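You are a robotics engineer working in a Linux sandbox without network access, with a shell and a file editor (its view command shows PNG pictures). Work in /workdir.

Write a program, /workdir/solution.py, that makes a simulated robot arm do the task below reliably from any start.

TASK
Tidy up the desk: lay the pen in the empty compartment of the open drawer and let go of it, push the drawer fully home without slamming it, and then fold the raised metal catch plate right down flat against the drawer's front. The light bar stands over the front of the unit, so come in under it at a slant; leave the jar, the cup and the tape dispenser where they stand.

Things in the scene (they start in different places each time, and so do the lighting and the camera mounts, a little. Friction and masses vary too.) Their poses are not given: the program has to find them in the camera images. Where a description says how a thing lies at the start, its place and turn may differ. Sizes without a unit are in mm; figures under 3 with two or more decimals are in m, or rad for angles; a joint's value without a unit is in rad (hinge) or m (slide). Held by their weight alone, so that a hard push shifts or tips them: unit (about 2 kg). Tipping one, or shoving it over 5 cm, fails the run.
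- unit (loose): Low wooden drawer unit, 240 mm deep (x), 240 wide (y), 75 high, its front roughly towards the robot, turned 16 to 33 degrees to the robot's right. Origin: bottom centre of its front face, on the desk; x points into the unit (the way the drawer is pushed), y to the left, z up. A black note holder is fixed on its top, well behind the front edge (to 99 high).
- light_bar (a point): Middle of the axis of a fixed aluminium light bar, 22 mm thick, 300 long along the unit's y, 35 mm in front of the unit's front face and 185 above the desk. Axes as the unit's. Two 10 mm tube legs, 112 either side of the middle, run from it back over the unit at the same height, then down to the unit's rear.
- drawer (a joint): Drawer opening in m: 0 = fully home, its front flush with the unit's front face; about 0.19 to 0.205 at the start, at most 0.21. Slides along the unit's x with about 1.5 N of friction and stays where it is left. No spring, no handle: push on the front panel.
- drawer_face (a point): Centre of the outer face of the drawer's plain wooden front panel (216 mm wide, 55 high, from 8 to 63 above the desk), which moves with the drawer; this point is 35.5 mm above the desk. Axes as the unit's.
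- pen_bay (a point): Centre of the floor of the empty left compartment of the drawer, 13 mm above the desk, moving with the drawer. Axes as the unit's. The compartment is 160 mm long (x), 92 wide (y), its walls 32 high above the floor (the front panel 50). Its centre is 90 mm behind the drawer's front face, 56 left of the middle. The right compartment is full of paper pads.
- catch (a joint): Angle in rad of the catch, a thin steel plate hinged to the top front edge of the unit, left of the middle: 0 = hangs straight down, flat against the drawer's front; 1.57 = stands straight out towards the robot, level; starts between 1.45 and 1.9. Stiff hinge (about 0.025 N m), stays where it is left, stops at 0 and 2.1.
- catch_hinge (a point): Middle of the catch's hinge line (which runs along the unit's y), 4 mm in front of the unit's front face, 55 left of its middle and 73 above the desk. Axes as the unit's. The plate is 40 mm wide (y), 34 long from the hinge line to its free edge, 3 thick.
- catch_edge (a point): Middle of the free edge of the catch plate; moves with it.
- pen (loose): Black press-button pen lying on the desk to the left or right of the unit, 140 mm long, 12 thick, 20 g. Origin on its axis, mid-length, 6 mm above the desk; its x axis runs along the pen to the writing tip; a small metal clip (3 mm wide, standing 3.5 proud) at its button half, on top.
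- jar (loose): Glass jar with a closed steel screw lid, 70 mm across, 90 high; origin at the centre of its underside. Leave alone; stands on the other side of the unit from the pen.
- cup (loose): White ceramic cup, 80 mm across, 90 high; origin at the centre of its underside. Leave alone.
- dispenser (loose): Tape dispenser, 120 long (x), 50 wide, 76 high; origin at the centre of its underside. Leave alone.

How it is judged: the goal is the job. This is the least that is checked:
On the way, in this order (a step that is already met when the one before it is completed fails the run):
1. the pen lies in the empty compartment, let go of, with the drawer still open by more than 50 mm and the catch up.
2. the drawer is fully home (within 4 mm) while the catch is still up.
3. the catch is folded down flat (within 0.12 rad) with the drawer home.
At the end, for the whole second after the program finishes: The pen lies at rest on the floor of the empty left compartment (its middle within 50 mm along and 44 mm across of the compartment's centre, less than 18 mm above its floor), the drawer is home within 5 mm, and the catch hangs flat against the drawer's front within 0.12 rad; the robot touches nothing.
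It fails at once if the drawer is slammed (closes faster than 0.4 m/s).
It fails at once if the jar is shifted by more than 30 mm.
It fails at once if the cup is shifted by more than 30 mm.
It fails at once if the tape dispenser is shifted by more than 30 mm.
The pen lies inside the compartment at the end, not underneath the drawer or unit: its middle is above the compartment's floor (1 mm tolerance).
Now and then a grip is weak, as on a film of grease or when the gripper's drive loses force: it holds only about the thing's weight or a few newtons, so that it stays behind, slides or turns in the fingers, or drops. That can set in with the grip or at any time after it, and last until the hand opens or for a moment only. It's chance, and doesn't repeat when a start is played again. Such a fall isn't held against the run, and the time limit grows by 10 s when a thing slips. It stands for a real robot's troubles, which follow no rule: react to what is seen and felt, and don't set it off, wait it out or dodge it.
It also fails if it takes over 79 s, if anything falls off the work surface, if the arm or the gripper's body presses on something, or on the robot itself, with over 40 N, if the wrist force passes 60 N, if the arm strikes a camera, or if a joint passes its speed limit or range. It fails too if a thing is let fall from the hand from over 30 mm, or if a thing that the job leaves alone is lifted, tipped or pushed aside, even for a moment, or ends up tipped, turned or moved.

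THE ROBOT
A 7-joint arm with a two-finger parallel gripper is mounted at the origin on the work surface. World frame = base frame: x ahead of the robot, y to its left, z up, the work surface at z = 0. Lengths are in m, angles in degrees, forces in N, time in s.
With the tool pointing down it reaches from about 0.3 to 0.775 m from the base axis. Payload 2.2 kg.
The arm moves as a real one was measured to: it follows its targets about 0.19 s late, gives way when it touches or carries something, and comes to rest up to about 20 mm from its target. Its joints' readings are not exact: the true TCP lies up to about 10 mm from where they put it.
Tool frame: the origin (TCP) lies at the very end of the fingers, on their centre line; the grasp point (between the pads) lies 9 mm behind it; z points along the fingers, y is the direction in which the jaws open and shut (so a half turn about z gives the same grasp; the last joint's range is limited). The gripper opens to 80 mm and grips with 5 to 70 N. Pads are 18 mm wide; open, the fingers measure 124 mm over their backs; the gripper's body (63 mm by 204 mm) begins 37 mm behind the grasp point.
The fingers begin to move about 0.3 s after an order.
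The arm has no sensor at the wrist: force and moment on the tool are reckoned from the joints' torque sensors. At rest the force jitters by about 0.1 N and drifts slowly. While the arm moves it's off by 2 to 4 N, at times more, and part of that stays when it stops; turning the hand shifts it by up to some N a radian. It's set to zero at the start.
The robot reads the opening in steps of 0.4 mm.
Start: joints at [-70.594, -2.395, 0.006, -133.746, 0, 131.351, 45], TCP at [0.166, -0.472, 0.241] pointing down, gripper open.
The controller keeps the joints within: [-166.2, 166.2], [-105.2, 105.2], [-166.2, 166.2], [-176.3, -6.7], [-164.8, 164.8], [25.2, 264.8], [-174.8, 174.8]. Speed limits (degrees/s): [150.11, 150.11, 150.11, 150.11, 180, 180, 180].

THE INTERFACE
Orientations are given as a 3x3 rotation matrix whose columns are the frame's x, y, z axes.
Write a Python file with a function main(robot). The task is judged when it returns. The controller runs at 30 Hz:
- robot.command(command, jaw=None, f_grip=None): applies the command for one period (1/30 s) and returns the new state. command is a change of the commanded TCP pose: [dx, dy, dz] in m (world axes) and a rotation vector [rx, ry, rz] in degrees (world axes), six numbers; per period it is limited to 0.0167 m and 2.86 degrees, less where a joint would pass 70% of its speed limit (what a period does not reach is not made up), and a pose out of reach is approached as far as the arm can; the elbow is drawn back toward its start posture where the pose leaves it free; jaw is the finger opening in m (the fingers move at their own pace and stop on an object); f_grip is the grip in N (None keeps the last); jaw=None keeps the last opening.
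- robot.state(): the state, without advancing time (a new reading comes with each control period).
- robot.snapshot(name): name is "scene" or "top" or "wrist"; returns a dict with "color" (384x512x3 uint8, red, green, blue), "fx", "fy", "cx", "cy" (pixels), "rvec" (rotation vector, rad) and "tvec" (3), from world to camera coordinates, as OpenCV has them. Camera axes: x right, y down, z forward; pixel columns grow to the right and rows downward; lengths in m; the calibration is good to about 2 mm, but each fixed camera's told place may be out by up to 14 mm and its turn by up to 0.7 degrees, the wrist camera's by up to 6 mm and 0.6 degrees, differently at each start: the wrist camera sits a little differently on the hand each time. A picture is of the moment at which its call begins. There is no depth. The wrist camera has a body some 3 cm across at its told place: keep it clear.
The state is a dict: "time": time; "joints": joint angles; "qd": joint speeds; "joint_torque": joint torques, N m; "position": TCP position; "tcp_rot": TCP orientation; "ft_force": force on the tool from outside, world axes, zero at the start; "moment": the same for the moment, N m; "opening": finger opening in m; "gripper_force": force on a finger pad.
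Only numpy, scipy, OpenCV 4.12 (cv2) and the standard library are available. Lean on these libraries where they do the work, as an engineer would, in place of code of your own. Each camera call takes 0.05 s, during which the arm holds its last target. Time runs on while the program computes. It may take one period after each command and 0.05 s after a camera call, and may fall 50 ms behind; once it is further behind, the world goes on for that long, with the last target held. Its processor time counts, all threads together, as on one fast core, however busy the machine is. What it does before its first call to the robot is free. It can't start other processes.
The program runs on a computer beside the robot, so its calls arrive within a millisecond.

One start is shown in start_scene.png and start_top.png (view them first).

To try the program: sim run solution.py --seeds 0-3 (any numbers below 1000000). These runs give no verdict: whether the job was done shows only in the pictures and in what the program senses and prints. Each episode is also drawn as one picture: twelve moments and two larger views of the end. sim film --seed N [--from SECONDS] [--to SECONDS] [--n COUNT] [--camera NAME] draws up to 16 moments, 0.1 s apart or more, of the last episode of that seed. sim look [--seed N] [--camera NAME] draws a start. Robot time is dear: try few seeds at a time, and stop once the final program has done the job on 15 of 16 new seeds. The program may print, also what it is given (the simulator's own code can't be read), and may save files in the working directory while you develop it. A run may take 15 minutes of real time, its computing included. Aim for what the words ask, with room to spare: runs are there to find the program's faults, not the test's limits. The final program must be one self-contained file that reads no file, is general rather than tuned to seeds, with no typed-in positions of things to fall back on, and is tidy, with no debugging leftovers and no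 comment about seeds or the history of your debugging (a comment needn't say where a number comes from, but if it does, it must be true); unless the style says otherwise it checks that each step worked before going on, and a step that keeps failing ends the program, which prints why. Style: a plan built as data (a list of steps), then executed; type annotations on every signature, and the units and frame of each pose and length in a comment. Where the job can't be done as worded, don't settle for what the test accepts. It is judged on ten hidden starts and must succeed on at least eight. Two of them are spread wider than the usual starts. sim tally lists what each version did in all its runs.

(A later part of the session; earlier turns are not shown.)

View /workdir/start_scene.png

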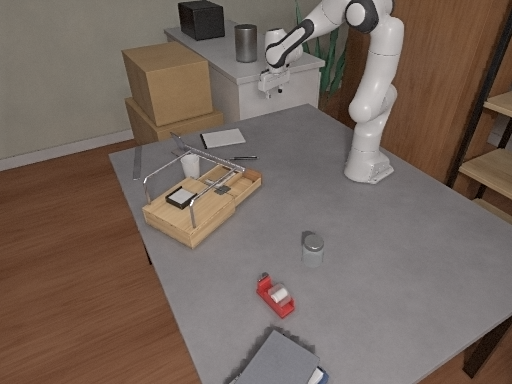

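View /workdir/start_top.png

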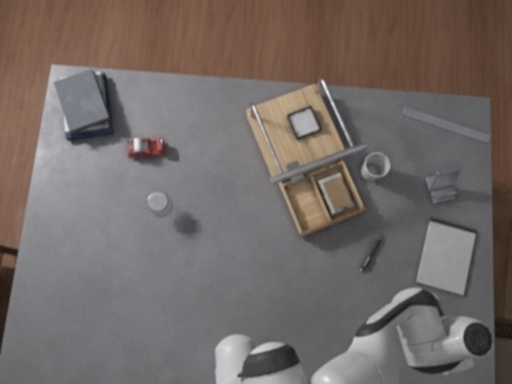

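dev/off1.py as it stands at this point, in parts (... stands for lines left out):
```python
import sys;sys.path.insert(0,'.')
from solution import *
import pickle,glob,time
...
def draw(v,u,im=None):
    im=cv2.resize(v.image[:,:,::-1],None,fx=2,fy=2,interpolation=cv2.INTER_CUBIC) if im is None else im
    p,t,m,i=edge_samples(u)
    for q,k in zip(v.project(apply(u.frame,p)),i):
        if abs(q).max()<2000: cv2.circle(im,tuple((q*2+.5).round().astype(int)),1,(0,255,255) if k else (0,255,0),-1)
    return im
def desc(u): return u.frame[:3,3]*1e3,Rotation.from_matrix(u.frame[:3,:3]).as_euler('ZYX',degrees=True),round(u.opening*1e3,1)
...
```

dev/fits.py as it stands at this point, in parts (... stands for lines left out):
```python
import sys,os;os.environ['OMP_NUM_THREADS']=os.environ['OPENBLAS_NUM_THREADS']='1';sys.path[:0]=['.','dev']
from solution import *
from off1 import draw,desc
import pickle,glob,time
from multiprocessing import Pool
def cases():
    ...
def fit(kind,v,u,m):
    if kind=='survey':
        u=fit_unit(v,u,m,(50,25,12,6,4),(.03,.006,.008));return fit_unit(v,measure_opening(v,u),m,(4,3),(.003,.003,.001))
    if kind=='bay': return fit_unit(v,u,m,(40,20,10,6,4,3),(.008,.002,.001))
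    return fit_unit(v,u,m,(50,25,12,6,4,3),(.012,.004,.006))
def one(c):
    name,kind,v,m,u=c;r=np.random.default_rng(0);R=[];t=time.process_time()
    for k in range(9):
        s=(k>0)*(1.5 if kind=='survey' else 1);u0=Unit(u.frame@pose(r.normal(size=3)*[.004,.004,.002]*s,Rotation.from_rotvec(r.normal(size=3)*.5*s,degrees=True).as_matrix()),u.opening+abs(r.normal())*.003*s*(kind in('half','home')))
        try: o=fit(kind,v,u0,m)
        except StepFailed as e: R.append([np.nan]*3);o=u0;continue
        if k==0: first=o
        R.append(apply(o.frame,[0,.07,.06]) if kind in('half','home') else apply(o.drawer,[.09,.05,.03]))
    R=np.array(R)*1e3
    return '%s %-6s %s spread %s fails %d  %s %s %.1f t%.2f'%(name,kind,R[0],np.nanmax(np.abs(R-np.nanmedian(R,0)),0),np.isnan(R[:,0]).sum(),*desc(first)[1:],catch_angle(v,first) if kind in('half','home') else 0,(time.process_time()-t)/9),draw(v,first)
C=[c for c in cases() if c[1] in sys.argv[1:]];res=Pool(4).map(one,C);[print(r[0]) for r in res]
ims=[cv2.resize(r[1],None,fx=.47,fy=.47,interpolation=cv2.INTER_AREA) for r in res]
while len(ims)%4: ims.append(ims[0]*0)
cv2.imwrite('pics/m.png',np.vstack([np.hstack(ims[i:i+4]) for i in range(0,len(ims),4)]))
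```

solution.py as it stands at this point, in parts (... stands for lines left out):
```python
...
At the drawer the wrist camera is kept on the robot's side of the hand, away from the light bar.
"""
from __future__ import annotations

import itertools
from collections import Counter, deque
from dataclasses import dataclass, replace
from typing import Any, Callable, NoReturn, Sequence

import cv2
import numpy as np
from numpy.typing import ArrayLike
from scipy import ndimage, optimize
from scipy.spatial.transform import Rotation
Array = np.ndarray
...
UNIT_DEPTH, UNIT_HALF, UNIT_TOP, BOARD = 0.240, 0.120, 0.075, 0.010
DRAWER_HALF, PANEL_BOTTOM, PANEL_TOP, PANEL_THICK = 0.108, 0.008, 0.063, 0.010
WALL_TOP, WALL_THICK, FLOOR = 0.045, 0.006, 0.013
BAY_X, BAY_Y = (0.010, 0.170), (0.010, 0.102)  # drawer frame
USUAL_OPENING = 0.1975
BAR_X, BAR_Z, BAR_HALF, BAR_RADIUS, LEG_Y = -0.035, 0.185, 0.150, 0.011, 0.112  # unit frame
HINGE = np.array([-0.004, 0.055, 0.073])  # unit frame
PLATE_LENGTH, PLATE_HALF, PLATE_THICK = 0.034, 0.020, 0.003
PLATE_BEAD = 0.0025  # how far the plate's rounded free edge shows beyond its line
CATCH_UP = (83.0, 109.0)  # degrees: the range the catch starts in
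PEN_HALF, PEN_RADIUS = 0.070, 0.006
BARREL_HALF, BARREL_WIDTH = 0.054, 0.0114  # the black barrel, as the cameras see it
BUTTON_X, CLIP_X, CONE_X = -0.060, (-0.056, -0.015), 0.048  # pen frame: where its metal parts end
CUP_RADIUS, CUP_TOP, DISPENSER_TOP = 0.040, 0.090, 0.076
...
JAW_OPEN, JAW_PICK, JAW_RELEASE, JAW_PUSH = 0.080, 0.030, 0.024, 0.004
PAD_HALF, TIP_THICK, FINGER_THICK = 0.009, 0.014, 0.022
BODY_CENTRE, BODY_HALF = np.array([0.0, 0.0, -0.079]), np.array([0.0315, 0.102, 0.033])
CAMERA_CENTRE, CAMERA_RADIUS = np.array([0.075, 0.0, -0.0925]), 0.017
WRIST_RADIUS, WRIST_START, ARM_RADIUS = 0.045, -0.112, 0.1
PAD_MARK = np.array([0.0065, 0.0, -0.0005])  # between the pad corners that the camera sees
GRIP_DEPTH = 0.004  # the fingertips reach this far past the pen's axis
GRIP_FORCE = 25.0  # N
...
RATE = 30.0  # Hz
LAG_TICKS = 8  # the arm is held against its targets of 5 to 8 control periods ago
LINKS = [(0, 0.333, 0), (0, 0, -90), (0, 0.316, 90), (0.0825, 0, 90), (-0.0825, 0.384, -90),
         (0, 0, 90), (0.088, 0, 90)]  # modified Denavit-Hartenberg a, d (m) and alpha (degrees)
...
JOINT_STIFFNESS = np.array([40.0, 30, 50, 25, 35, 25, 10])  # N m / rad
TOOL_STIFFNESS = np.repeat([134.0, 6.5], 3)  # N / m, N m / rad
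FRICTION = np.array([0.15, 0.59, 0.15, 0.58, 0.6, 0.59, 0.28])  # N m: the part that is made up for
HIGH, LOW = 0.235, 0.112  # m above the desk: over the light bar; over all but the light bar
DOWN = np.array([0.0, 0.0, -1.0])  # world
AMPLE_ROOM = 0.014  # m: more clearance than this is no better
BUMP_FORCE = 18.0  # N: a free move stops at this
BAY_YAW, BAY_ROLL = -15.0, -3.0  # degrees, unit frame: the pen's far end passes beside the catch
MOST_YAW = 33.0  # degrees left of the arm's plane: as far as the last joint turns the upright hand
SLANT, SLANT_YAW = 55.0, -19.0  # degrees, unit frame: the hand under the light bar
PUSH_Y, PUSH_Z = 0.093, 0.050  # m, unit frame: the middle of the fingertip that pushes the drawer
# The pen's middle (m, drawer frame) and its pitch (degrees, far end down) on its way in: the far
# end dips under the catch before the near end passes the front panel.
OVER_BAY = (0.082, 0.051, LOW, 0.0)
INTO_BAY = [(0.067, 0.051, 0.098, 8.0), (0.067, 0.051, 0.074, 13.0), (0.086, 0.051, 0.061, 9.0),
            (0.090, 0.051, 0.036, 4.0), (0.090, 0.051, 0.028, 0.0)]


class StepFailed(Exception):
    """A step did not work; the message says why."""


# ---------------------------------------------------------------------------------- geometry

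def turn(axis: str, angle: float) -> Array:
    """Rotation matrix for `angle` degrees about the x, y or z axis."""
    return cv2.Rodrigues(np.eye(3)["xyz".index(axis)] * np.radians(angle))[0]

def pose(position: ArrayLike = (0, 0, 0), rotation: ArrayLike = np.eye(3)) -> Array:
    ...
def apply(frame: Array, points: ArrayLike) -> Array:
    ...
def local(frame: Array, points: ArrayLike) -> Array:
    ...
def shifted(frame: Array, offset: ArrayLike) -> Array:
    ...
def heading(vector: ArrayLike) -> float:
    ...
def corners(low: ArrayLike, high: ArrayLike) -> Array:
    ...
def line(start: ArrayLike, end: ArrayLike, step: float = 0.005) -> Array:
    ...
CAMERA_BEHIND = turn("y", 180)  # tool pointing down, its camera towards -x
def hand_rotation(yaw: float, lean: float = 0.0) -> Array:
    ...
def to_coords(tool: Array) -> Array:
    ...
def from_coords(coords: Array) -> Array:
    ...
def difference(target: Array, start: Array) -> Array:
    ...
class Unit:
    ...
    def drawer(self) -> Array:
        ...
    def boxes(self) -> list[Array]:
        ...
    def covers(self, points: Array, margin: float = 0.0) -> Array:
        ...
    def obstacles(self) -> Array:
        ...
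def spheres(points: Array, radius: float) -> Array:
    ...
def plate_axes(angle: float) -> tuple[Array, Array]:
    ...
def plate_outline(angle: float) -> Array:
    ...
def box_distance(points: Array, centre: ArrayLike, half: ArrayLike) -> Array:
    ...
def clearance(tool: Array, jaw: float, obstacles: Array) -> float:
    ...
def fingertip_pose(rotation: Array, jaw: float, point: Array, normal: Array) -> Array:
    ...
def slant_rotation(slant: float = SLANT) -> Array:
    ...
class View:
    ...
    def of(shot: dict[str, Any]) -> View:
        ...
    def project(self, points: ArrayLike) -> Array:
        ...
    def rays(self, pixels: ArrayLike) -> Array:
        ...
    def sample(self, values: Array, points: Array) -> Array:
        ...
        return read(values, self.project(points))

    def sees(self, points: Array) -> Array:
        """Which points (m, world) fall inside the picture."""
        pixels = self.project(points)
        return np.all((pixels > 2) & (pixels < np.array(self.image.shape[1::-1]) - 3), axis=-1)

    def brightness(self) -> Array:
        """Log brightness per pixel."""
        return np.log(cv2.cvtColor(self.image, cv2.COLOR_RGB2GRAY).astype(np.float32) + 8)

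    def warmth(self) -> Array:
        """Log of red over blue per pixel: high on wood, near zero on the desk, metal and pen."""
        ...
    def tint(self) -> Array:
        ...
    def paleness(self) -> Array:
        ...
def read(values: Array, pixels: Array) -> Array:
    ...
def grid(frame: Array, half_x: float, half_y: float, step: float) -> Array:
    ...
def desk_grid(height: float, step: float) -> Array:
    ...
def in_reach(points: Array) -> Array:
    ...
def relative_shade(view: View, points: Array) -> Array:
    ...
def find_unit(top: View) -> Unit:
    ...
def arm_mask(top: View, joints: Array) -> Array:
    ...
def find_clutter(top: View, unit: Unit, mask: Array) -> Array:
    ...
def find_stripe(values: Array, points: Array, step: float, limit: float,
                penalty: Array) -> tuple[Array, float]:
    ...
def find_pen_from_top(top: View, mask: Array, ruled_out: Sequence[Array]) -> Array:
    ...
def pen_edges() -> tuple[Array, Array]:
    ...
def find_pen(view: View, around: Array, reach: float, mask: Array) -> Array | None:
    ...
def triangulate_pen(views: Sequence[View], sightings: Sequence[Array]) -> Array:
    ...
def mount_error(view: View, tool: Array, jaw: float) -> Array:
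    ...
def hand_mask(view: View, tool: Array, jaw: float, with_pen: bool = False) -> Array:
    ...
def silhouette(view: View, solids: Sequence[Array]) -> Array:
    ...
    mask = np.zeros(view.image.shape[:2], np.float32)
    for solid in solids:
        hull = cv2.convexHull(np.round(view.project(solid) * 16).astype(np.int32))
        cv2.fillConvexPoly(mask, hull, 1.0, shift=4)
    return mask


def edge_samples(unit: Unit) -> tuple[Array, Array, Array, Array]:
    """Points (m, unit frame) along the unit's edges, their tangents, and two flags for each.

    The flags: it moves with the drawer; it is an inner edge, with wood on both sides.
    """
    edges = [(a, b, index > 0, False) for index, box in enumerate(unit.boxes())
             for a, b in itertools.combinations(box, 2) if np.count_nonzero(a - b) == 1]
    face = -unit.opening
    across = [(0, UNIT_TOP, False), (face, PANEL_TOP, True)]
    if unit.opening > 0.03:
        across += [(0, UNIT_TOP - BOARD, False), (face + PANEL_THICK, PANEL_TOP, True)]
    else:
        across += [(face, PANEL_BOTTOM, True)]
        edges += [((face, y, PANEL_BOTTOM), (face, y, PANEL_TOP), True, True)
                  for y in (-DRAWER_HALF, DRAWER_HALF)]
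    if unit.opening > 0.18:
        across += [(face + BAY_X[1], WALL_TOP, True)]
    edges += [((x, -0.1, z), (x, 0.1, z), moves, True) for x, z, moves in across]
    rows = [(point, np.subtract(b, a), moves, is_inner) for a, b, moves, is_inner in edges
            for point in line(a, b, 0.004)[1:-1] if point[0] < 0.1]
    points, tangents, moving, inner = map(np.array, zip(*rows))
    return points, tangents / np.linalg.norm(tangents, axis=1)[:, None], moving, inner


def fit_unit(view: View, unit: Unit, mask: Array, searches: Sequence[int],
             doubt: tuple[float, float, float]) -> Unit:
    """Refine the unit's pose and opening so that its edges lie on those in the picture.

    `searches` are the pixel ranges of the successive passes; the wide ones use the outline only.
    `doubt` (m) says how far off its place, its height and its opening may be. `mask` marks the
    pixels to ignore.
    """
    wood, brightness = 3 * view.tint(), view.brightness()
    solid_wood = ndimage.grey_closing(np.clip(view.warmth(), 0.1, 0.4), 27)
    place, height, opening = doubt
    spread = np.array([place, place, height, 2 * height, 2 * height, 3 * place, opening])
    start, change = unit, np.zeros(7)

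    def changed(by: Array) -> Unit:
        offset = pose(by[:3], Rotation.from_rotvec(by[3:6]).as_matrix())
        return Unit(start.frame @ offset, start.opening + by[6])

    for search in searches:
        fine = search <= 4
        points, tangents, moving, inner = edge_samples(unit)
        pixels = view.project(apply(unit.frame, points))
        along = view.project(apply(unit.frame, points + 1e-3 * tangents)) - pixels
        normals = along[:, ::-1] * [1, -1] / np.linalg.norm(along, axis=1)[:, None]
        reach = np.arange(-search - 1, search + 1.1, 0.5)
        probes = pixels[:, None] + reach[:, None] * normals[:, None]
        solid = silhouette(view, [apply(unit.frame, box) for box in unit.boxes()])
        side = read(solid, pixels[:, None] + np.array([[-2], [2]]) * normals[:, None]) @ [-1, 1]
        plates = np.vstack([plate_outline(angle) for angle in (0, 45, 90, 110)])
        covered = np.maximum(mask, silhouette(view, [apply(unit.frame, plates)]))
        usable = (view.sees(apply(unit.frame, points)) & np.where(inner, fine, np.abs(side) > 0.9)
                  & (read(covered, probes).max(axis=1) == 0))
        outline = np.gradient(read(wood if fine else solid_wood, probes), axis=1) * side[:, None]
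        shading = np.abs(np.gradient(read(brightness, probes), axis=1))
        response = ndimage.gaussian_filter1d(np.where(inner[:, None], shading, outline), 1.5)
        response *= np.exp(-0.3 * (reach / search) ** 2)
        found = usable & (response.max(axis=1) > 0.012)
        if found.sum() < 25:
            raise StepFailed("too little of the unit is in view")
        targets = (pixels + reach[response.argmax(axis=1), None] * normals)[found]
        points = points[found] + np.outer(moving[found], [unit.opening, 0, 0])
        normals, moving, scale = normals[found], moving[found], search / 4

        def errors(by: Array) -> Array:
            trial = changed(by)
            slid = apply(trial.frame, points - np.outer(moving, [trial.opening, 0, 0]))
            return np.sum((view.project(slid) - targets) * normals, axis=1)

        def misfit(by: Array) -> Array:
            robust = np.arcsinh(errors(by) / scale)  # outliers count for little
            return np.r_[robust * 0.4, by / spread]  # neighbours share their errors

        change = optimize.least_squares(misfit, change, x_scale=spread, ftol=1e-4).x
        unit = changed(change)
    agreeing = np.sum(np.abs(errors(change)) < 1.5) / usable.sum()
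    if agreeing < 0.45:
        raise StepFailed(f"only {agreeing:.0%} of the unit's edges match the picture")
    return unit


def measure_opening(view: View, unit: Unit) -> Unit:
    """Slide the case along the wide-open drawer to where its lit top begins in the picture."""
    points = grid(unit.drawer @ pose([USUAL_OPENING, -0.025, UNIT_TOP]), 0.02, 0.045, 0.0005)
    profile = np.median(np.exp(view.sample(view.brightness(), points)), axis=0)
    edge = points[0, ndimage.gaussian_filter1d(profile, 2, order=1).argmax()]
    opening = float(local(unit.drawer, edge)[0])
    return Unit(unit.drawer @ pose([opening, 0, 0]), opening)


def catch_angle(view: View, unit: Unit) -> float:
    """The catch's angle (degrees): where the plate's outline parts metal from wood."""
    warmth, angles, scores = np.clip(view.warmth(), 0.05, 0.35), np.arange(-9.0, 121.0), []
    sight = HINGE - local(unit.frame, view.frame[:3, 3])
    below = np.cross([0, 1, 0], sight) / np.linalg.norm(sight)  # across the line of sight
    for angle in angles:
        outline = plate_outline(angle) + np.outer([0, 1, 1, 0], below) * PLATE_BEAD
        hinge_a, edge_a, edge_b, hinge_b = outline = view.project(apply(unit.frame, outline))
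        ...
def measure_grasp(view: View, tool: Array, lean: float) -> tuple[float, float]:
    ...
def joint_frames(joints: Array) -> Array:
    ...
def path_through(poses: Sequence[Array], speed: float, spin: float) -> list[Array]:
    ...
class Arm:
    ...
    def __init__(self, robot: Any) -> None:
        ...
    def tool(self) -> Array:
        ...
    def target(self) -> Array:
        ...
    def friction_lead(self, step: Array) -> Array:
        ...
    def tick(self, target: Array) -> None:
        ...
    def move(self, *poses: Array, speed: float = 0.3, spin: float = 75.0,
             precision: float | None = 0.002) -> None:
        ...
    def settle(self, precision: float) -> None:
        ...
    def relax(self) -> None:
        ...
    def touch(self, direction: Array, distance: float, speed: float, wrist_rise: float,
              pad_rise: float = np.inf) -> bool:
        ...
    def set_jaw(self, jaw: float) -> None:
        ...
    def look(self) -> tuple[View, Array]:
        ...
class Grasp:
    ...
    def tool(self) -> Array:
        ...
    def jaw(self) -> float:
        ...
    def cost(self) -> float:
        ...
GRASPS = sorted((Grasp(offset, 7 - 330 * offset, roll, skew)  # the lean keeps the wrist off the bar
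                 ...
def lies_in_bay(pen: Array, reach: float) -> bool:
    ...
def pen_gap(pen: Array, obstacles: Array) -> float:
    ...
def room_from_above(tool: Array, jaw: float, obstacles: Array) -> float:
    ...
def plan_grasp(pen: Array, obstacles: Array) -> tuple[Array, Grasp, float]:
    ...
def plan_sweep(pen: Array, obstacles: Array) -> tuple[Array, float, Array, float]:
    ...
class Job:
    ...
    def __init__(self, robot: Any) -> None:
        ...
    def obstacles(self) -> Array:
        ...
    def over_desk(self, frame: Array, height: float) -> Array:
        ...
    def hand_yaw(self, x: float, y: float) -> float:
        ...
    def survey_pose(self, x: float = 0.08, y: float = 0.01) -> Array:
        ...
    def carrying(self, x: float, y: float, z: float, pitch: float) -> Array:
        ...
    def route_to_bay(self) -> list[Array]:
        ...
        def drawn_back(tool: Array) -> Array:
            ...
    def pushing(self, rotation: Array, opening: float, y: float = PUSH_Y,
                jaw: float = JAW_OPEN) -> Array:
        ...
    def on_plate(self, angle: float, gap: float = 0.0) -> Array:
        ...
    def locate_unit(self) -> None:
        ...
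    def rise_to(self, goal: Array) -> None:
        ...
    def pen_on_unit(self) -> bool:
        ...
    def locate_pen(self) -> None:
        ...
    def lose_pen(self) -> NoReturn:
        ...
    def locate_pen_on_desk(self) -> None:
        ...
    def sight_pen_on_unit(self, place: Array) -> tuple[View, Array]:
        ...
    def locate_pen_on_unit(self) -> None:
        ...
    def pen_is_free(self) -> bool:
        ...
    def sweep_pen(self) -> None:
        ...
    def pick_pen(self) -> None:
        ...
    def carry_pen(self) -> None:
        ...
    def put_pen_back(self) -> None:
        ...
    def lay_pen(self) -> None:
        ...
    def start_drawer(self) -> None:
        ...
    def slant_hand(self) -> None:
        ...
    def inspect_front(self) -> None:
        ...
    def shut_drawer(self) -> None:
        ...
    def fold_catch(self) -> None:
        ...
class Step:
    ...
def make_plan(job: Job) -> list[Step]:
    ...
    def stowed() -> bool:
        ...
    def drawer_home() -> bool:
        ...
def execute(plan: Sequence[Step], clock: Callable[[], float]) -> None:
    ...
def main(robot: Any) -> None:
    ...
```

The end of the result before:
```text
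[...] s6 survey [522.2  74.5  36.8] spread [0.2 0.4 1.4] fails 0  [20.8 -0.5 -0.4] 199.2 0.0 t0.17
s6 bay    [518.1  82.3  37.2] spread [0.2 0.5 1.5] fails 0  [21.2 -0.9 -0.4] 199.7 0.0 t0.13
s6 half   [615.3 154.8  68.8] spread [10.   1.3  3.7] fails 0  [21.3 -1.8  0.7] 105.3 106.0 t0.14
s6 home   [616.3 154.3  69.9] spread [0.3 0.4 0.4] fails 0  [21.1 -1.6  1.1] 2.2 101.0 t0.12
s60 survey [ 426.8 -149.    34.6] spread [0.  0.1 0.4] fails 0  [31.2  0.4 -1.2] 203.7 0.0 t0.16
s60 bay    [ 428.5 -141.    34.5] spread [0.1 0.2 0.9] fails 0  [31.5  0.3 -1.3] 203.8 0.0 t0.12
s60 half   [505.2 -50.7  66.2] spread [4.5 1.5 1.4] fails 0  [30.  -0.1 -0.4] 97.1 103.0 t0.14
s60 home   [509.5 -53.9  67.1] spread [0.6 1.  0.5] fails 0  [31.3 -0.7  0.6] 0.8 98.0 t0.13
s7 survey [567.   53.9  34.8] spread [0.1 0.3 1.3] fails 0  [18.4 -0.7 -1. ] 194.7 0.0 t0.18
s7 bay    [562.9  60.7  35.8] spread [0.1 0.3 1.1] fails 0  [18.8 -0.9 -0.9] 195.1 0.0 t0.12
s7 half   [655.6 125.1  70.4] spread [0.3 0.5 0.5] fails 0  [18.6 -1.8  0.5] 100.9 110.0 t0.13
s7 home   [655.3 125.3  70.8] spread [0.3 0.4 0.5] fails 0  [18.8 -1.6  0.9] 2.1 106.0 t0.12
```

```bash
cd /workdir && python3 - <<'E'
s=open('solution.py').read()
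def rep(a,b,n=1):
    global s
    assert s.count(a)==n,(s.count(a),a)
    s=s.replace(a,b)
def between(a,b,new):
    global s
    i=s.index(a);j=s.index(b,i);s=s[:i]+new+s[j:]
between("def edge_samples(","def measure_opening",'''def edge_samples(unit: Unit) -> tuple[Array, Array, Array, Array]:
    """Points (m, unit frame) on the unit's edges; their tangents, kinds and whether they slide.

    An "outline" edge may stand against the background, a "lit" one parts a front from the
    brighter top behind it, and a "faint" one has wood of either shade on both sides.
    """
    edges = [(a, b, "outline", index > 0) for index, box in enumerate(unit.boxes())
             for a, b in itertools.combinations(box, 2) if np.count_nonzero(a - b) == 1]
    face, across = -unit.opening, [(0, UNIT_TOP, "lit", False)]
    if unit.opening > 0.03:
        across += [(0, UNIT_TOP - BOARD, "faint", False), (face, PANEL_TOP, "lit", True),
                   (face + PANEL_THICK, PANEL_TOP, "faint", True)]
    else:
        across += [(face, z, "faint", True) for z in (PANEL_BOTTOM, PANEL_TOP)]
        edges += [((face, y, PANEL_BOTTOM), (face, y, PANEL_TOP), "faint", True)
                  for y in (-DRAWER_HALF, DRAWER_HALF)]
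    if unit.opening > 0.18:
        across += [(face + BAY_X[1], WALL_TOP, "faint", True)]
    edges += [((x, -0.104, z), (x, 0.104, z), *flags) for x, z, *flags in across]
    rows = [(point, np.subtract(b, a), *flags) for a, b, *flags in edges
            for point in line(a, b, 0.004)[1:-1] if point[0] < 0.06]
    points, tangents, kinds, sliding = map(np.array, zip(*rows))
    return points, tangents / np.linalg.norm(tangents, axis=1)[:, None], kinds, sliding


def find_edges(view: View, unit: Unit, mask: Array, search: int) -> tuple[Array, ...]:
    """Seek the unit's edges within `search` pixels of where it puts them, outside `mask`.

    Returns, for those in sight: the point (m, unit frame), whether it slides with the drawer, the
    edge's normal in the picture, the pixel where it was found, and whether it is distinct.
    """
    points, tangents, kinds, sliding = edge_samples(unit)
    pixels, along, behind = (view.project(apply(unit.frame, points + offset))
                             for offset in (0, 1e-3 * tangents, [1e-3, 0, 0]))
    normals = (along - pixels)[:, ::-1] * [1, -1] / np.linalg.norm(along - pixels, axis=1)[:, None]
    reach = np.arange(-search - 1, search + 1.1, 0.5)
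    probes = pixels[:, None] + reach[:, None] * normals[:, None]
    solid = silhouette(view, [apply(unit.frame, box) for box in unit.boxes()])
    inward = read(solid, pixels[:, None] + np.array([[-2], [2]]) * normals[:, None]) @ [-1, 1]
    rearward = np.sign(np.sum((behind - pixels) * normals, axis=1))
    plates = np.vstack([plate_outline(angle) for angle in (0, 45, 90, 110)])
    covered = np.maximum(mask, silhouette(view, [apply(unit.frame, plates)]))
    fine, on_outline = search <= 4, np.abs(inward) > 0.9
    wood = 3 * view.tint if fine else ndimage.grey_closing(np.clip(view.warmth, 0.1, 0.4), 27)
    woodier, brighter = (ndimage.gaussian_filter1d(read(values, probes), max(1.5, search / 6), 1, 1)
                         for values in (wood, view.brightness))
    response = np.select([kinds[:, None] == "outline", kinds[:, None] == "lit"],
                         [woodier * inward[:, None] + fine * EB * np.abs(brighter),
                          brighter * rearward[:, None]], np.abs(brighter))
    response *= np.exp(-0.3 * (reach / search) ** 2)
    usable = (view.sees(apply(unit.frame, points)) & (read(covered, probes).max(axis=1) == 0)
              & np.select([kinds == "outline", kinds == "lit"], [on_outline, ~on_outline], fine))
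    found = pixels + reach[response.argmax(axis=1), None] * normals
    distinct = response.max(axis=1) > 0.018 / max(1.5, search / 6)
    return tuple(each[usable] for each in (points, sliding, normals, found, distinct))


def fit_unit(view: View, unit: Unit, mask: Array, searches: Sequence[int],
             doubt: tuple[float, float, float]) -> Unit:
    """Refine the unit's pose and opening so that its edges lie on those in the picture.

    `searches` are the pixel ranges of the successive passes. `doubt` (m) says how far off its
    place, its height and its opening may be. `mask` marks the pixels to ignore.
    """
    place, height, opening = doubt
    spread = np.array([place, place, height, 2 * height, 2 * height, 3 * place, opening])
    start, change = unit, np.zeros(7)

    def changed(by: Array) -> Unit:
        offset = pose(by[:3], Rotation.from_rotvec(by[3:6]).as_matrix())
        return Unit(start.frame @ offset, start.opening + by[6])

    def errors(by: Array) -> Array:
        trial = changed(by)
        slid = apply(trial.frame, shut - np.outer(sliding, [trial.opening, 0, 0]))
        return np.sum((view.project(slid) - found) * normals, axis=1)[distinct]

    def misfit(by: Array) -> Array:
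        robust = np.arcsinh(errors(by) * 4 / search)  # outliers count for little
        return np.r_[robust * 0.4, by / spread]  # neighbours share their errors

    for search in searches:
        points, sliding, normals, found, distinct = find_edges(view, unit, mask, search)
        if distinct.sum() < 25:
            raise StepFailed("too little of the unit is in view")
        shut = points + np.outer(sliding, [unit.opening, 0, 0])
        change = optimize.least_squares(misfit, change, x_scale=spread, ftol=1e-4).x
        unit = changed(change)
    agreeing = np.sum(np.abs(errors(change)) < 1.5) / len(points)
    unit.__dict__["agree"] = agreeing
    if agreeing < 0.45:
        raise StepFailed(f"only {agreeing:.0%} of the unit's edges match the picture")
    return unit


''')
for k in ('brightness','warmth','tint','paleness'):
    s=s.replace('.%s()'%k,'.'+k).replace('    def %s(self)'%k,'    @cached_property\n    def %s(self)'%k)
rep("from typing import","from functools import cached_property\nfrom typing import")
rep("\n\nclass StepFailed","\nEB=.4\n\nclass StepFailed")
open('solution.py','w').write(s)
E
sed -i 's/p,t,m,i=edge_samples(u)/p,t,i,m=edge_samples(u);i=i!="outline"/' dev/off1.py; sed -i "s/%.1f t%.2f'/%.1f a%.2f t%.2f'/; s/else 0,(time/else 0,first.agree,(time/" dev/fits.py; python3 dev/fits.py survey bay half home
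```

```text
s15 survey [523.8 -36.6  29.8] spread [1.9 4.5 6.4] fails 0  [15.  -1.5 -0.2] 204.0 0.0 a0.71 t0.25
s15 half   [628.6  38.1  67.2] spread [6.5 3.7 1.5] fails 0  [12.7 -1.3 -0.6] 93.4 90.0 a0.81 t0.19
s15 home   [624.2  40.5  67. ] spread [3.3 2.  1.8] fails 0  [12.7 -1.  -0.5] 1.7 88.0 a0.83 t0.17
s4 survey [511.8 116.7  38. ] spread [0.5 0.4 1.8] fails 0  [16.   0.8 -0.4] 201.2 0.0 a0.90 t0.20
s4 bay    [508.7 123.4  37.3] spread [0.3 0.3 2. ] fails 0  [16.4  0.5 -0.8] 195.3 0.0 a0.79 t0.17
s4 half   [607.5 186.5  67.3] spread [0.6 0.5 0.5] fails 0  [15.6 -1.   0.5] 108.5 97.0 a0.84 t0.17
s4 home   [613.7 187.4  68.4] spread [0.9 0.7 0.5] fails 0  [14.8 -0.6  0.8] 1.2 93.0 a0.83 t0.15
s44 survey [ 538.1 -136.    34.8] spread [0.1 0.1 0.4] fails 0  [30.9 -0.5 -1.2] 193.2 0.0 a0.94 t0.20
s44 bay    [ 535.2 -130.5   36.1] spread [0.2 0.7 3.4] fails 0  [31.3 -0.7 -1.3] 193.4 0.0 a0.90 t0.16
s44 half   [610.3 -44.5  68.3] spread [0.9 1.4 0.4] fails 0  [30.4 -1.4 -0.1] 92.9 109.0 a0.93 t0.17
s44 home   [611.4 -45.3  68.5] spread [0.7 1.1 0.5] fails 0  [30.4 -1.1  0.1] 2.3 106.0 a0.80 t0.15
s5 survey [551.5 -30.7  36.2] spread [0.1 0.1 0.6] fails 0  [19.1 -0.2 -1.1] 191.3 0.0 a0.85 t0.19
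s5 bay    [549.  -23.9  36.3] spread [0.4 0.3 1.4] fails 0  [19.2 -0.8 -1.3] 191.6 0.0 a0.81 t0.16
s5 half   [638.4  43.6  68.6] spread [0.6 0.9 0.7] fails 0  [18.1 -1.1  0.3] 105.3 97.0 a0.91 t0.18
s5 home   [639.5  44.2  68.3] spread [0.5 0.6 0.7] fails 0  [17.5 -0.9  0.3] 2.4 93.0 a0.84 t0.17
s5a survey [551.5 -30.7  36.3] spread [0.1 0.2 0.5] fails 0  [19.1 -0.3 -1. ] 191.3 0.0 a0.85 t0.20
s5a bay    [548.  -23.7  37.6] spread [0.3 0.5 1.4] fails 0  [19.7  0.2 -1.1] 197.1 0.0 a0.95 t0.16
s6 survey [522.   74.9  35.7] spread [0.2 0.4 1. ] fails 0  [20.9 -0.6 -1.3] 199.2 0.0 a0.85 t0.19
s6 bay    [518.1  82.3  37.2] spread [0.4 0.4 1.6] fails 0  [21.2 -0.9 -0.5] 199.7 0.0 a0.86 t0.16
s6 half   [616.2 154.9  64.2] spread [10.8 10.9  3.4] fails 0  [20.5 -1.1 -0.6] 104.1 111.0 a0.57 t0.19
s6 home   [615.6 154.   69.7] spread [0.4 0.5 0.6] fails 0  [21.  -1.9  1.1] 1.3 102.0 a0.77 t0.16
s60 survey [ 426.7 -149.    34.7] spread [0.  0.1 0.3] fails 0  [31.2  0.3 -1.2] 203.7 0.0 a0.88 t0.20
s60 bay    [ 428.4 -141.    34.5] spread [0.2 0.2 0.9] fails 0  [31.6  0.2 -1.3] 203.8 0.0 a0.79 t0.16
s60 half   [507.1 -50.3  66.3] spread [0.5 1.  0.4] fails 0  [29.6 -0.2 -0.3] 98.2 102.0 a0.83 t0.18
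s60 home   [509.8 -53.5  66.7] spread [0.6 0.8 0.5] fails 0  [31.  -0.4  0.5] 0.1 98.0 a0.87 t0.15
s7 survey [567.1  53.7  36.2] spread [0.1 0.3 1.1] fails 0  [18.4 -0.7 -0. ] 194.8 0.0 a0.81 t0.21
s7 bay    [562.7  60.5  36.2] spread [0.1 0.3 1.2] fails 0  [18.8 -0.6 -0.8] 195.2 0.0 a0.97 t0.16
s7 half   [656.9 126.   69.2] spread [0.9 0.8 0.6] fails 0  [17.8 -1.5  0. ] 101.3 111.0 a0.80 t0.19
s7 home   [655.  125.   70.5] spread [0.4 0.5 0.6] fails 0  [18.8 -1.9  1. ] 1.8 107.0 a0.70 t0.17
```

```bash
cd /workdir && python3 - <<'E'
s=open('solution.py').read()
def rep(a,b,n=1):
    global s
    assert s.count(a)==n,(s.count(a),a)
    s=s.replace(a,b)
def between(a,b,new):
    global s
    i=s.index(a);j=s.index(b,i);s=s[:i]+new+s[j:]
between("def find_edges(","def fit_unit",'''def find_edges(view: View, unit: Unit, mask: Array, search: int) -> tuple[Array, ...]:
    """Seek the unit's edges within `search` pixels of where it puts them, outside `mask`.

    Returns, for those in sight: the point (m, unit frame), whether it slides with the drawer, the
    edge's normal in the picture, the pixel where it was found, and whether it is distinct.
    """
    points, tangents, kinds, sliding = edge_samples(unit)
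    pixels, along, behind = (view.project(apply(unit.frame, points + offset))
                             for offset in (0, 1e-3 * tangents, [1e-3, 0, 0]))
    normals = (along - pixels)[:, ::-1] * [1, -1] / np.linalg.norm(along - pixels, axis=1)[:, None]
    solid = silhouette(view, [apply(unit.frame, box) for box in unit.boxes()])
    inward = read(solid, pixels[:, None] + np.array([[-2], [2]]) * normals[:, None]) @ [-1, 1]
    rearward = np.sign(np.sum((behind - pixels) * normals, axis=1))
    plates = np.vstack([plate_outline(angle) for angle in (0, 45, 90, 110)])
    covered = np.maximum(mask, silhouette(view, [apply(unit.frame, plates)]))
    usable = view.sees(apply(unit.frame, points)) & (read(covered, pixels[None])[0] == 0)
    usable &= (kinds == "outline") == (np.abs(inward) > 0.9)

    reach = np.arange(-search - 1, search + 1.1, 0.5)
    probes = pixels[:, None] + reach[:, None] * normals[:, None]
    woodier, brighter = (ndimage.gaussian_filter1d(read(values, probes), 1.5, order=1) for values
                         in (3 * view.tint if search <= 4 else view.warmth, view.brightness))
    response = np.select([kinds[:, None] == "outline", kinds[:, None] == "lit"],
                         [woodier * inward[:, None] + EB * np.abs(brighter),
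                          brighter * rearward[:, None]], np.abs(brighter))
    response = np.maximum(response, 0) * usable[:, None] * (read(covered, probes) == 0)

    # All edges vote for one shift of the picture; each then takes its best match near to that.
    steps = np.linspace(-search, search, 41)
    shifts = np.array([shift for shift in itertools.product(steps, steps)
                       if np.hypot(*shift) <= search])
    votes = ndimage.maximum_filter1d(response, 1 + search // 4)
    cells = np.round((normals @ shifts.T - reach[0]) * 2).astype(int)
    tally = np.take_along_axis(votes / (votes + EC), cells, axis=1).sum(axis=0)
    expected = normals @ shifts[tally.argmax()]
    response *= np.exp(-0.5 * ((reach - expected[:, None]) / (3 + search / 10)) ** 2)
    found = pixels + reach[response.argmax(axis=1), None] * normals
    distinct = response.max(axis=1) > 0.012
    return tuple(each[usable] for each in (points, sliding, normals, found, distinct))


''')
rep("EB=.4","EB=.4;EC=.04")
rep("errors(by) * 4 / search","errors(by) / (0.8 + search / 25)")
open('solution.py','w').write(s)
E
sed -i 's/(50,25,12,6,4),/(60,20,8,4),/; s/(40,20,10,6,4,3)/(40,12,4,3)/; s/(50,25,12,6,4,3)/(60,20,8,4,3)/' dev/fits.py; python3 dev/fits.py survey bay half home
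```

```text
s15 survey [524.5 -36.3  30.6] spread [0.3 0.2 0.5] fails 0  [15.3 -2.2 -0.3] 201.8 0.0 a0.71 t0.35
s15 half   [621.9  38.2  69.4] spread [1.8 1.3 0.8] fails 0  [13.9 -1.6 -0.1] 90.7 90.0 a0.89 t0.25
s15 home   [625.5  41.6  65.9] spread [7.9 7.9 3.1] fails 0  [12.1 -0.9 -1. ] 2.3 89.0 a0.80 t0.23
s4 survey [514.7 113.   30.5] spread [2.6 3.7 7.7] fails 0  [16.  -1.9  0.2] 203.7 0.0 a0.81 t0.37
s4 bay    [510.2 118.3  33.6] spread [1.5 5.1 3.6] fails 0  [16.5  0.6 -0.7] 194.8 0.0 a0.83 t0.24
s4 half   [608.  186.9  66.9] spread [0.7 0.7 0.4] fails 0  [15.4 -0.9  0.3] 108.7 97.0 a0.82 t0.26
s4 home   [614.  187.7  67.8] spread [0.9 0.9 1. ] fails 0  [14.6 -0.7  0.6] 1.0 94.0 a0.87 t0.24
s44 survey [ 538.3 -136.    34. ] spread [1.  4.2 6.8] fails 0  [31.  -1.2 -1.2] 193.2 0.0 a0.94 t0.37
s44 bay    [ 538.2 -135.3   34.5] spread [3.2 5.5 2.6] fails 0  [31.5 -0.6 -1.3] 193.1 0.0 a0.86 t0.21
s44 half   [611.2 -44.4  68.1] spread [0.7 1.  2.3] fails 0  [30.3 -1.4 -0.2] 93.2 109.0 a0.92 t0.23
s44 home   [611.7 -45.   68.3] spread [0.6 1.1 0.4] fails 0  [30.2 -1.  -0. ] 2.1 106.0 a0.88 t0.21
s5 survey [552.6 -34.9  28.7] spread [0.3 0.2 1.3] fails 0  [19.  -0.3 -0.5] 197.3 0.0 a0.77 t0.32
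s5 bay    [550.6 -28.9  32.5] spread [0.1 0.3 1.5] fails 0  [19.4 -0.7 -1.3] 191.0 0.0 a0.84 t0.19
s5 half   [638.3  43.6  68.5] spread [2.6 2.5 5.5] fails 0  [18.1 -1.   0.2] 105.4 97.0 a0.88 t0.26
s5 home   [648.2  48.2  68.5] spread [8.3 3.3 0.8] fails 0  [18.  -0.6  0.1] 12.8 87.0 a0.69 t0.23
s5a survey [552.6 -34.9  28.5] spread [0.9 0.3 0.9] fails 0  [19.1 -0.4 -0.6] 197.3 0.0 a0.78 t0.35
s5a bay    [549.8 -28.6  33.8] spread [0.5 1.  4.8] fails 0  [19.6  0.3 -1. ] 197.3 0.0 a0.87 t0.23
s6 survey [523.   71.1  27.2] spread [9.9 3.7 7.9] fails 2  [20.9 -0.3 -1.3] 206.2 0.0 a0.78 t0.32
s6 bay    [519.9  77.6  33.6] spread [0.2 0.3 1.4] fails 0  [21.2 -0.9 -0.3] 199.2 0.0 a0.93 t0.22
s6 half   [617.1 156.2  68.5] spread [0.8 0.6 0.4] fails 0  [20.1 -1.5  0.4] 106.1 105.0 a0.71 t0.26
s6 home   [615.7 154.5  69.3] spread [0.4 0.7 1. ] fails 0  [20.8 -2.1  1. ] 1.0 103.0 a0.80 t0.19
s60 survey [ 439.  -146.3   26.3] spread [8.3 4.5 2.1] fails 0  [31.   0.9 -1. ] 198.2 0.0 a0.76 t0.32
s60 bay    [ 428.4 -141.    34.6] spread [3.2 5.9 3.9] fails 0  [31.6  0.3 -1.3] 203.7 0.0 a0.79 t0.23
s60 half   [509.4 -61.7  55.5] spread [25.9 48.9 10.4] fails 0  [31.5 -0.2 -1.7] 86.9 29.0 a0.53 t0.25
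s60 home   [509.9 -53.3  66.3] spread [0.6 1.1 0.6] fails 0  [30.9 -0.2  0.3] 1.6 98.0 a0.85 t0.19
s7 survey [568.5  50.5  29.7] spread [1.7 3.6 5.2] fails 0  [18.5 -2.2 -0.3] 197.5 0.0 a0.76 t0.28
s7 bay    [564.3  55.9  32.6] spread [1.5 4.9 2.4] fails 0  [18.8 -0.6 -0.9] 194.6 0.0 a0.91 t0.20
s7 half   [660.5 129.   64.7] spread [4.4 3.6 3.9] fails 0  [18.6 -1.2 -1.6] 107.8 120.0 a0.57 t0.27
s7 home   [655.2 125.2  70.2] spread [10.   5.5  1.1] fails 0  [18.7 -2.   0.9] 1.7 108.0 a0.69 t0.23
```

```bash
cd /workdir && cat >> dev/fits.py <<'E'
E
sed -i 's/EB=.4;EC=.04/EB=0;EC=.04/' solution.py; python3 dev/fits.py survey bay half home | awk '{print}' | sed 's/fails 0//' | cut -c1-120 | awk -F'spread' '{split($2,a,/[][ ]+/); if (a[2]>2||a[3]>2||a[4]>2.5||$0~/fails/) print}'; echo; sed -i 's/    usable &= (kinds == "outline") == (np.abs(inward) > 0.9)/    usable \&= ((kinds == "outline") == (np.abs(inward) > 0.9)) \& ((kinds != "faint") | (search <= 4))/' solution.py;  python3 dev/fits.py survey bay half home | sed 's/fails 0//'
```

```text
s15 half   [621.9  38.2  69.4] spread [2.8 1.6 1.2]   [13.9 -1.6 -0.1] 90.6 90.0 a0.90 t0.26
s15 home   [623.5  40.5  67.6] spread [10.3  4.2  4.9]   [13.1 -1.1 -0.3] 3.1 88.0 a0.86 t0.24
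s4 bay    [509.3 121.6  35.2] spread [0.5 1.9 2.9]   [16.3  0.6 -0.8] 194.8 0.0 a0.65 t0.22
s44 survey [ 538.  -136.    34.4] spread [ 1.9  5.8 12. ]   [30.9 -0.7 -1.3] 193.2 0.0 a0.95 t0.35
s44 bay    [ 535.3 -130.5   35.6] spread [3.3 5.4 3.5]   [31.3 -0.7 -1.3] 193.2 0.0 a0.96 t0.23
s5 half   [638.5  43.7  68.6] spread [1.  1.2 5. ]   [18.  -1.1  0.2] 105.4 97.0 a0.89 t0.25
s5 home   [639.2  44.4  67.9] spread [3.9 1.2 1.1]   [17.6 -0.9  0.1] 2.3 94.0 a0.86 t0.25
s5a bay    [551.1 -31.5  37.4] spread [2.2 5.7 3. ]   [19.3  0.3 -1.1] 197.4 0.0 a0.48 t0.22
s6 survey [521.7  74.9  33.7] spread [ 1.5  5.  11.6]   [20.9 -0.2 -1.6] 201.6 0.0 a0.87 t0.40
s6 bay    [519.8  77.8  34.1] spread [1.3 2.6 2.8]   [21.2 -0.9 -0.4] 199.2 0.0 a0.73 t0.24
s60 survey [ 432.8 -145.4   34.3] spread [ 8.1  3.4 11.8]   [31.2  0.  -1.1] 197.0 0.0 a0.76 t0.36
s60 bay    [ 428.3 -141.1   34.5] spread [1.4 2.9 2.3]   [31.6  0.3 -1.3] 203.7 0.0 a0.80 t0.22
s60 half   [508.5 -50.4  66.3] spread [12.9 14.2  7.9]   [29.7 -0.3 -0.2] 98.9 101.0 a0.91 t0.26
s7 bay    [563.7  58.5  33.3] spread [1.3 3.1 2.5]   [18.7 -0.7 -1. ] 194.6 0.0 a0.72 t0.20
s7 half   [655.7 125.8  66. ] spread [3.8 3.  2.8]   [18.7 -0.8 -1.2] 104.7 120.0 a0.56 t0.25

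s15 survey [522.2 -31.9  35.3] spread [0.6 0.5 0.5]   [15.  -0.4 -0.9] 200.8 0.0 a0.84 t0.36
s15 half   [622.   38.2  69.4] spread [1.6 1.1 1. ]   [13.9 -1.6 -0.1] 90.7 90.0 a0.91 t0.27
s15 home   [630.2  44.4  63.5] spread [7.1 4.8 3.1]   [11.2 -1.1 -1.6] -0.0 90.0 a0.71 t0.25
s4 survey [512.2 116.4  36.8] spread [ 1.   4.9 10.7]   [15.9  0.6 -0.3] 202.2 0.0 a0.90 t0.33
s4 bay    [509.3 121.4  35.3] spread [0.6 2.  2.7]   [16.3  0.6 -0.8] 194.8 0.0 a0.64 t0.21
s4 half   [607.7 186.8  67.1] spread [12.8  1.8  4.5]   [15.4 -0.9  0.2] 108.4 97.0 a0.84 t0.26
s4 home   [615.2 188.4  67.6] spread [0.5 0.8 0.3]   [14.1 -0.8  0.4] 1.5 93.0 a0.88 t0.25
s44 survey [ 538. -136.   34.] spread [ 2.3  5.8 10.7]   [30.9 -0.2 -1.3] 194.2 0.0 a0.93 t0.32
s44 bay    [ 535.3 -130.5   35.8] spread [3.3 5.4 2.6]   [31.3 -0.7 -1.3] 193.3 0.0 a0.91 t0.23
s44 half   [610.7 -44.6  68.2] spread [0.5 0.8 0.4]   [30.5 -1.4 -0.1] 93.0 109.0 a0.93 t0.25
s44 home   [611.6 -45.   68.2] spread [0.3 0.9 0.3]   [30.3 -1.  -0.1] 2.2 106.0 a0.84 t0.22
s5 survey [551.5 -31.9  31.2] spread [1.4 3.2 4.4]   [19.   0.3 -0.7] 196.0 0.0 a0.77 t0.35
s5 bay    [550.2 -26.   33.5] spread [1.  2.2 4. ]   [19.2 -0.8 -1.3] 191.1 0.0 a0.60 t0.24
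s5 half   [638.4  43.7  68.5] spread [0.7 1.  0.6]   [18.  -1.1  0.2] 105.3 98.0 a0.90 t0.25
s5 home   [639.6  44.1  67.8] spread [2.3 1.5 1.1]   [17.5 -1.   0.1] 2.2 94.0 a0.82 t0.23
s5a survey [551.3 -31.   33.2] spread [1.  2.5 3.9]   [19.   0.5 -0.5] 195.1 0.0 a0.81 t0.33
s5a bay    [551.1 -31.6  37.6] spread [2.4 8.  3.2] fails 2  [19.4  0.3 -1.1] 197.4 0.0 a0.50 t0.23
s6 survey [523.3  69.6  23. ] spread [1.6 4.5 9.1]   [20.9  0.  -1.6] 209.7 0.0 a0.75 t0.36
s6 bay    [518.9  79.8  34.8] spread [1.1 2.3 2.9]   [21.3 -0.9 -0.5] 199.1 0.0 a0.74 t0.22
s6 half   [616.8 156.2  68.5] spread [ 7.7 10.8  8. ]   [20.3 -1.5  0.4] 106.1 105.0 a0.72 t0.27
s6 home   [616.9 155.   68.9] spread [0.4 0.5 1. ]   [20.6 -2.   0.9] 1.6 103.0 a0.75 t0.22
s60 survey [ 437.8 -143.1   34.4] spread [10.9  4.7 11.8]   [31.5  0.2 -0.2] 192.0 0.0 a0.66 t0.33
s60 bay    [ 428.4 -141.1   34.6] spread [1.2 1.6 1.9]   [31.5  0.3 -1.3] 203.7 0.0 a0.79 t0.23
s60 half   [520.2 -50.8  63. ] spread [ 9.7 10.4  8. ]   [29.5 -0.4 -0.3] 102.9 101.0 a0.83 t0.26
s60 home   [511.  -52.2  66. ] spread [0.9 1.8 0.7]   [30.5 -0.5  0.3] 0.2 98.0 a0.95 t0.23
s7 survey [566.9  53.8  34.7] spread [0.2 0.5 1.4]   [18.4 -0.6 -0.6] 195.6 0.0 a0.87 t0.36
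s7 bay    [563.7  58.5  33.2] spread [1.7 4.5 3.3]   [18.7 -0.7 -1. ] 194.6 0.0 a0.72 t0.21
s7 half   [657.  126.8  69.2] spread [3.5 1.6 2.5]   [17.7 -1.4 -0.1] 101.7 110.0 a0.76 t0.29
s7 home   [656.4 126.5  69.8] spread [3.5 2.3 2.3]   [18.1 -2.1  0.6] 0.2 108.0 a0.75 t0.23
```

```bash
cd /workdir && python3 - <<'E'
s=open('solution.py').read()
def rep(a,b,n=1):
    global s
    assert s.count(a)==n,(s.count(a),a)
    s=s.replace(a,b)
def between(a,b,new):
    global s
    i=s.index(a);j=s.index(b,i);s=s[:i]+new+s[j:]
between("    usable = view.sees(apply(unit.frame, points)) & (read(covered, pixels","    return tuple(each[usable]",'''    fine = search <= 4
    usable = (view.sees(apply(unit.frame, points)) & (read(covered, pixels[None])[0] == 0)
              & ((kinds == "outline") == (np.abs(inward) > 0.9)) & (fine | (kinds != "faint")))

    reach, blur = np.arange(-search - 1, search + 1.1, 0.5), max(1.5, search / EB)
    probes = pixels[:, None] + reach[:, None] * normals[:, None]
    woodier, brighter = (ndimage.gaussian_filter1d(read(values, probes), blur, order=1) * blur
                         for values in (3 * view.tint if fine else view.woodiness, view.brightness))
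    response = np.select([kinds[:, None] == "outline", kinds[:, None] == "lit"],
                         [woodier * inward[:, None], brighter * rearward[:, None]], np.abs(brighter))
    response *= np.exp(-0.3 * (reach / search) ** 2)
    usable &= read(covered, probes).max(axis=1) == 0
    found = pixels + reach[response.argmax(axis=1), None] * normals
    distinct = response.max(axis=1) > 0.018
''')
rep("    usable = (view.sees(apply(unit.frame, points)) & (read(covered, pixels[None])[0] == 0)\n              & (","    usable = (view.sees(apply(unit.frame, points))\n              & (")
rep('''    @cached_property
    def paleness''','''    @cached_property
    def woodiness(self) -> Array:
        """Warmth, levelled out within the wood so that only its outline remains."""
        return ndimage.grey_closing(np.clip(self.warmth, 0.1, 0.4), 27)

    @cached_property
    def paleness''')
rep("EB=0;EC=.04","EB=6;EC=.04")
rep("errors(by) / (0.8 + search / 25)","errors(by) * 4 / search")
open('solution.py','w').write(s)
E
sed -i 's/(60,20,8,4),/(50,25,12,6,4),/; s/(40,12,4,3)/(40,20,10,6,4,3)/; s/(60,20,8,4,3)/(50,25,12,6,4,3)/' dev/fits.py; python3 dev/fits.py survey bay | sed 's/fails 0//' | awk -F'spread' '{split($2,a,/[][ ]+/); if (a[2]>1.5||a[3]>1.5||a[4]>2.5||$0~/fails/) print}';  python3 dev/fits.py half home | sed 's/fails 0//'; python3 - <<'E'
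import sys;sys.path[:0]=['.','dev']
from solution import *
import pickle
ims=[]
for k in (6,15,60,5):
    log,sn,notes=pickle.load(open(f'data/done/s{k}.pkl','rb'));n=[n for n in notes if n[0]=='f' and n[6]<.15][0]
    _,d,st=[s for s in sn if s[2]['time']<=n[1]][-1];v=replace(View.of(d),frame=n[2]);u=Unit(n[3],n[4]);row=[]
    for im in (v.image[:,:,::-1].copy(),cv2.cvtColor((np.clip(v.warmth/.8,0,1)*255).astype(np.uint8),8),cv2.cvtColor(((v.woodiness-.1)/.3*255).astype(np.uint8),8)):
        p,sl,nr,fo,di=find_edges(v,u,np.zeros((384,512),np.float32),50)
        if len(row)!=1:
          for a,b,c in zip(v.project(apply(u.frame,p)),fo,di):
            cv2.circle(im,a.round().astype(int),1,(0,255,0));c and cv2.circle(im,b.round().astype(int),1,(0,0,255))
        row.append(im[:300])
    ims.append(np.hstack(row))
cv2.imwrite('pics/m.png',np.vstack(ims))
E
```

View /workdir/pics/m.png

```text
s15 half   [626.   38.1  67.8] spread [3.3 1.2 0.9]   [13.2 -1.4 -0.5] 92.2 90.0 a0.81 t0.20
s15 home   [624.2  40.4  67.4] spread [2.2 1.4 1.2]   [12.8 -1.1 -0.4] 2.2 88.0 a0.87 t0.14
s4 half   [607.3 186.5  67.5] spread [0.6 0.6 0.4]   [15.7 -1.   0.5] 108.4 97.0 a0.87 t0.15
s4 home   [614.5 187.9  68.4] spread [0.8 1.1 0.7]   [14.5 -0.6  0.7] 1.9 92.0 a0.84 t0.12
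s44 half   [610.4 -44.4  68.3] spread [0.4 1.2 0.4]   [30.3 -1.4 -0.1] 92.9 109.0 a0.96 t0.15
s44 home   [611.4 -45.1  68.4] spread [0.4 0.8 0.3]   [30.4 -1.1 -0. ] 2.4 106.0 a0.85 t0.13
s5 half   [638.1  43.3  68.8] spread [0.8 0.9 0.8]   [18.3 -1.2  0.3] 105.1 98.0 a0.92 t0.14
s5 home   [638.9  43.6  68.4] spread [0.6 0.9 0.9]   [18.  -0.9  0.3] 2.4 94.0 a0.83 t0.13
s6 half   [615.6 154.9  64.7] spread [ 8.4 10.4  3.4]   [20.6 -1.1 -0.5] 103.9 110.0 a0.60 t0.15
s6 home   [616.6 154.6  69.6] spread [0.3 0.4 0.5]   [20.9 -1.8  1. ] 2.1 102.0 a0.72 t0.13
s60 half   [507.7 -50.5  66.2] spread [0.5 0.9 0.4]   [29.8 -0.2 -0.2] 98.3 102.0 a0.84 t0.15
s60 home   [510.6 -52.9  66.5] spread [0.6 0.8 0.4]   [30.8 -0.5  0.5] 0.4 98.0 a0.90 t0.14
s7 half   [656.7 126.3  69.4] spread [0.8 0.7 0.6]   [17.8 -1.5  0. ] 101.4 110.0 a0.81 t0.14
s7 home   [655.8 125.6  70.3] spread [0.4 0.5 0.6]   [18.5 -1.8  0.8] 2.3 107.0 a0.72 t0.14
```

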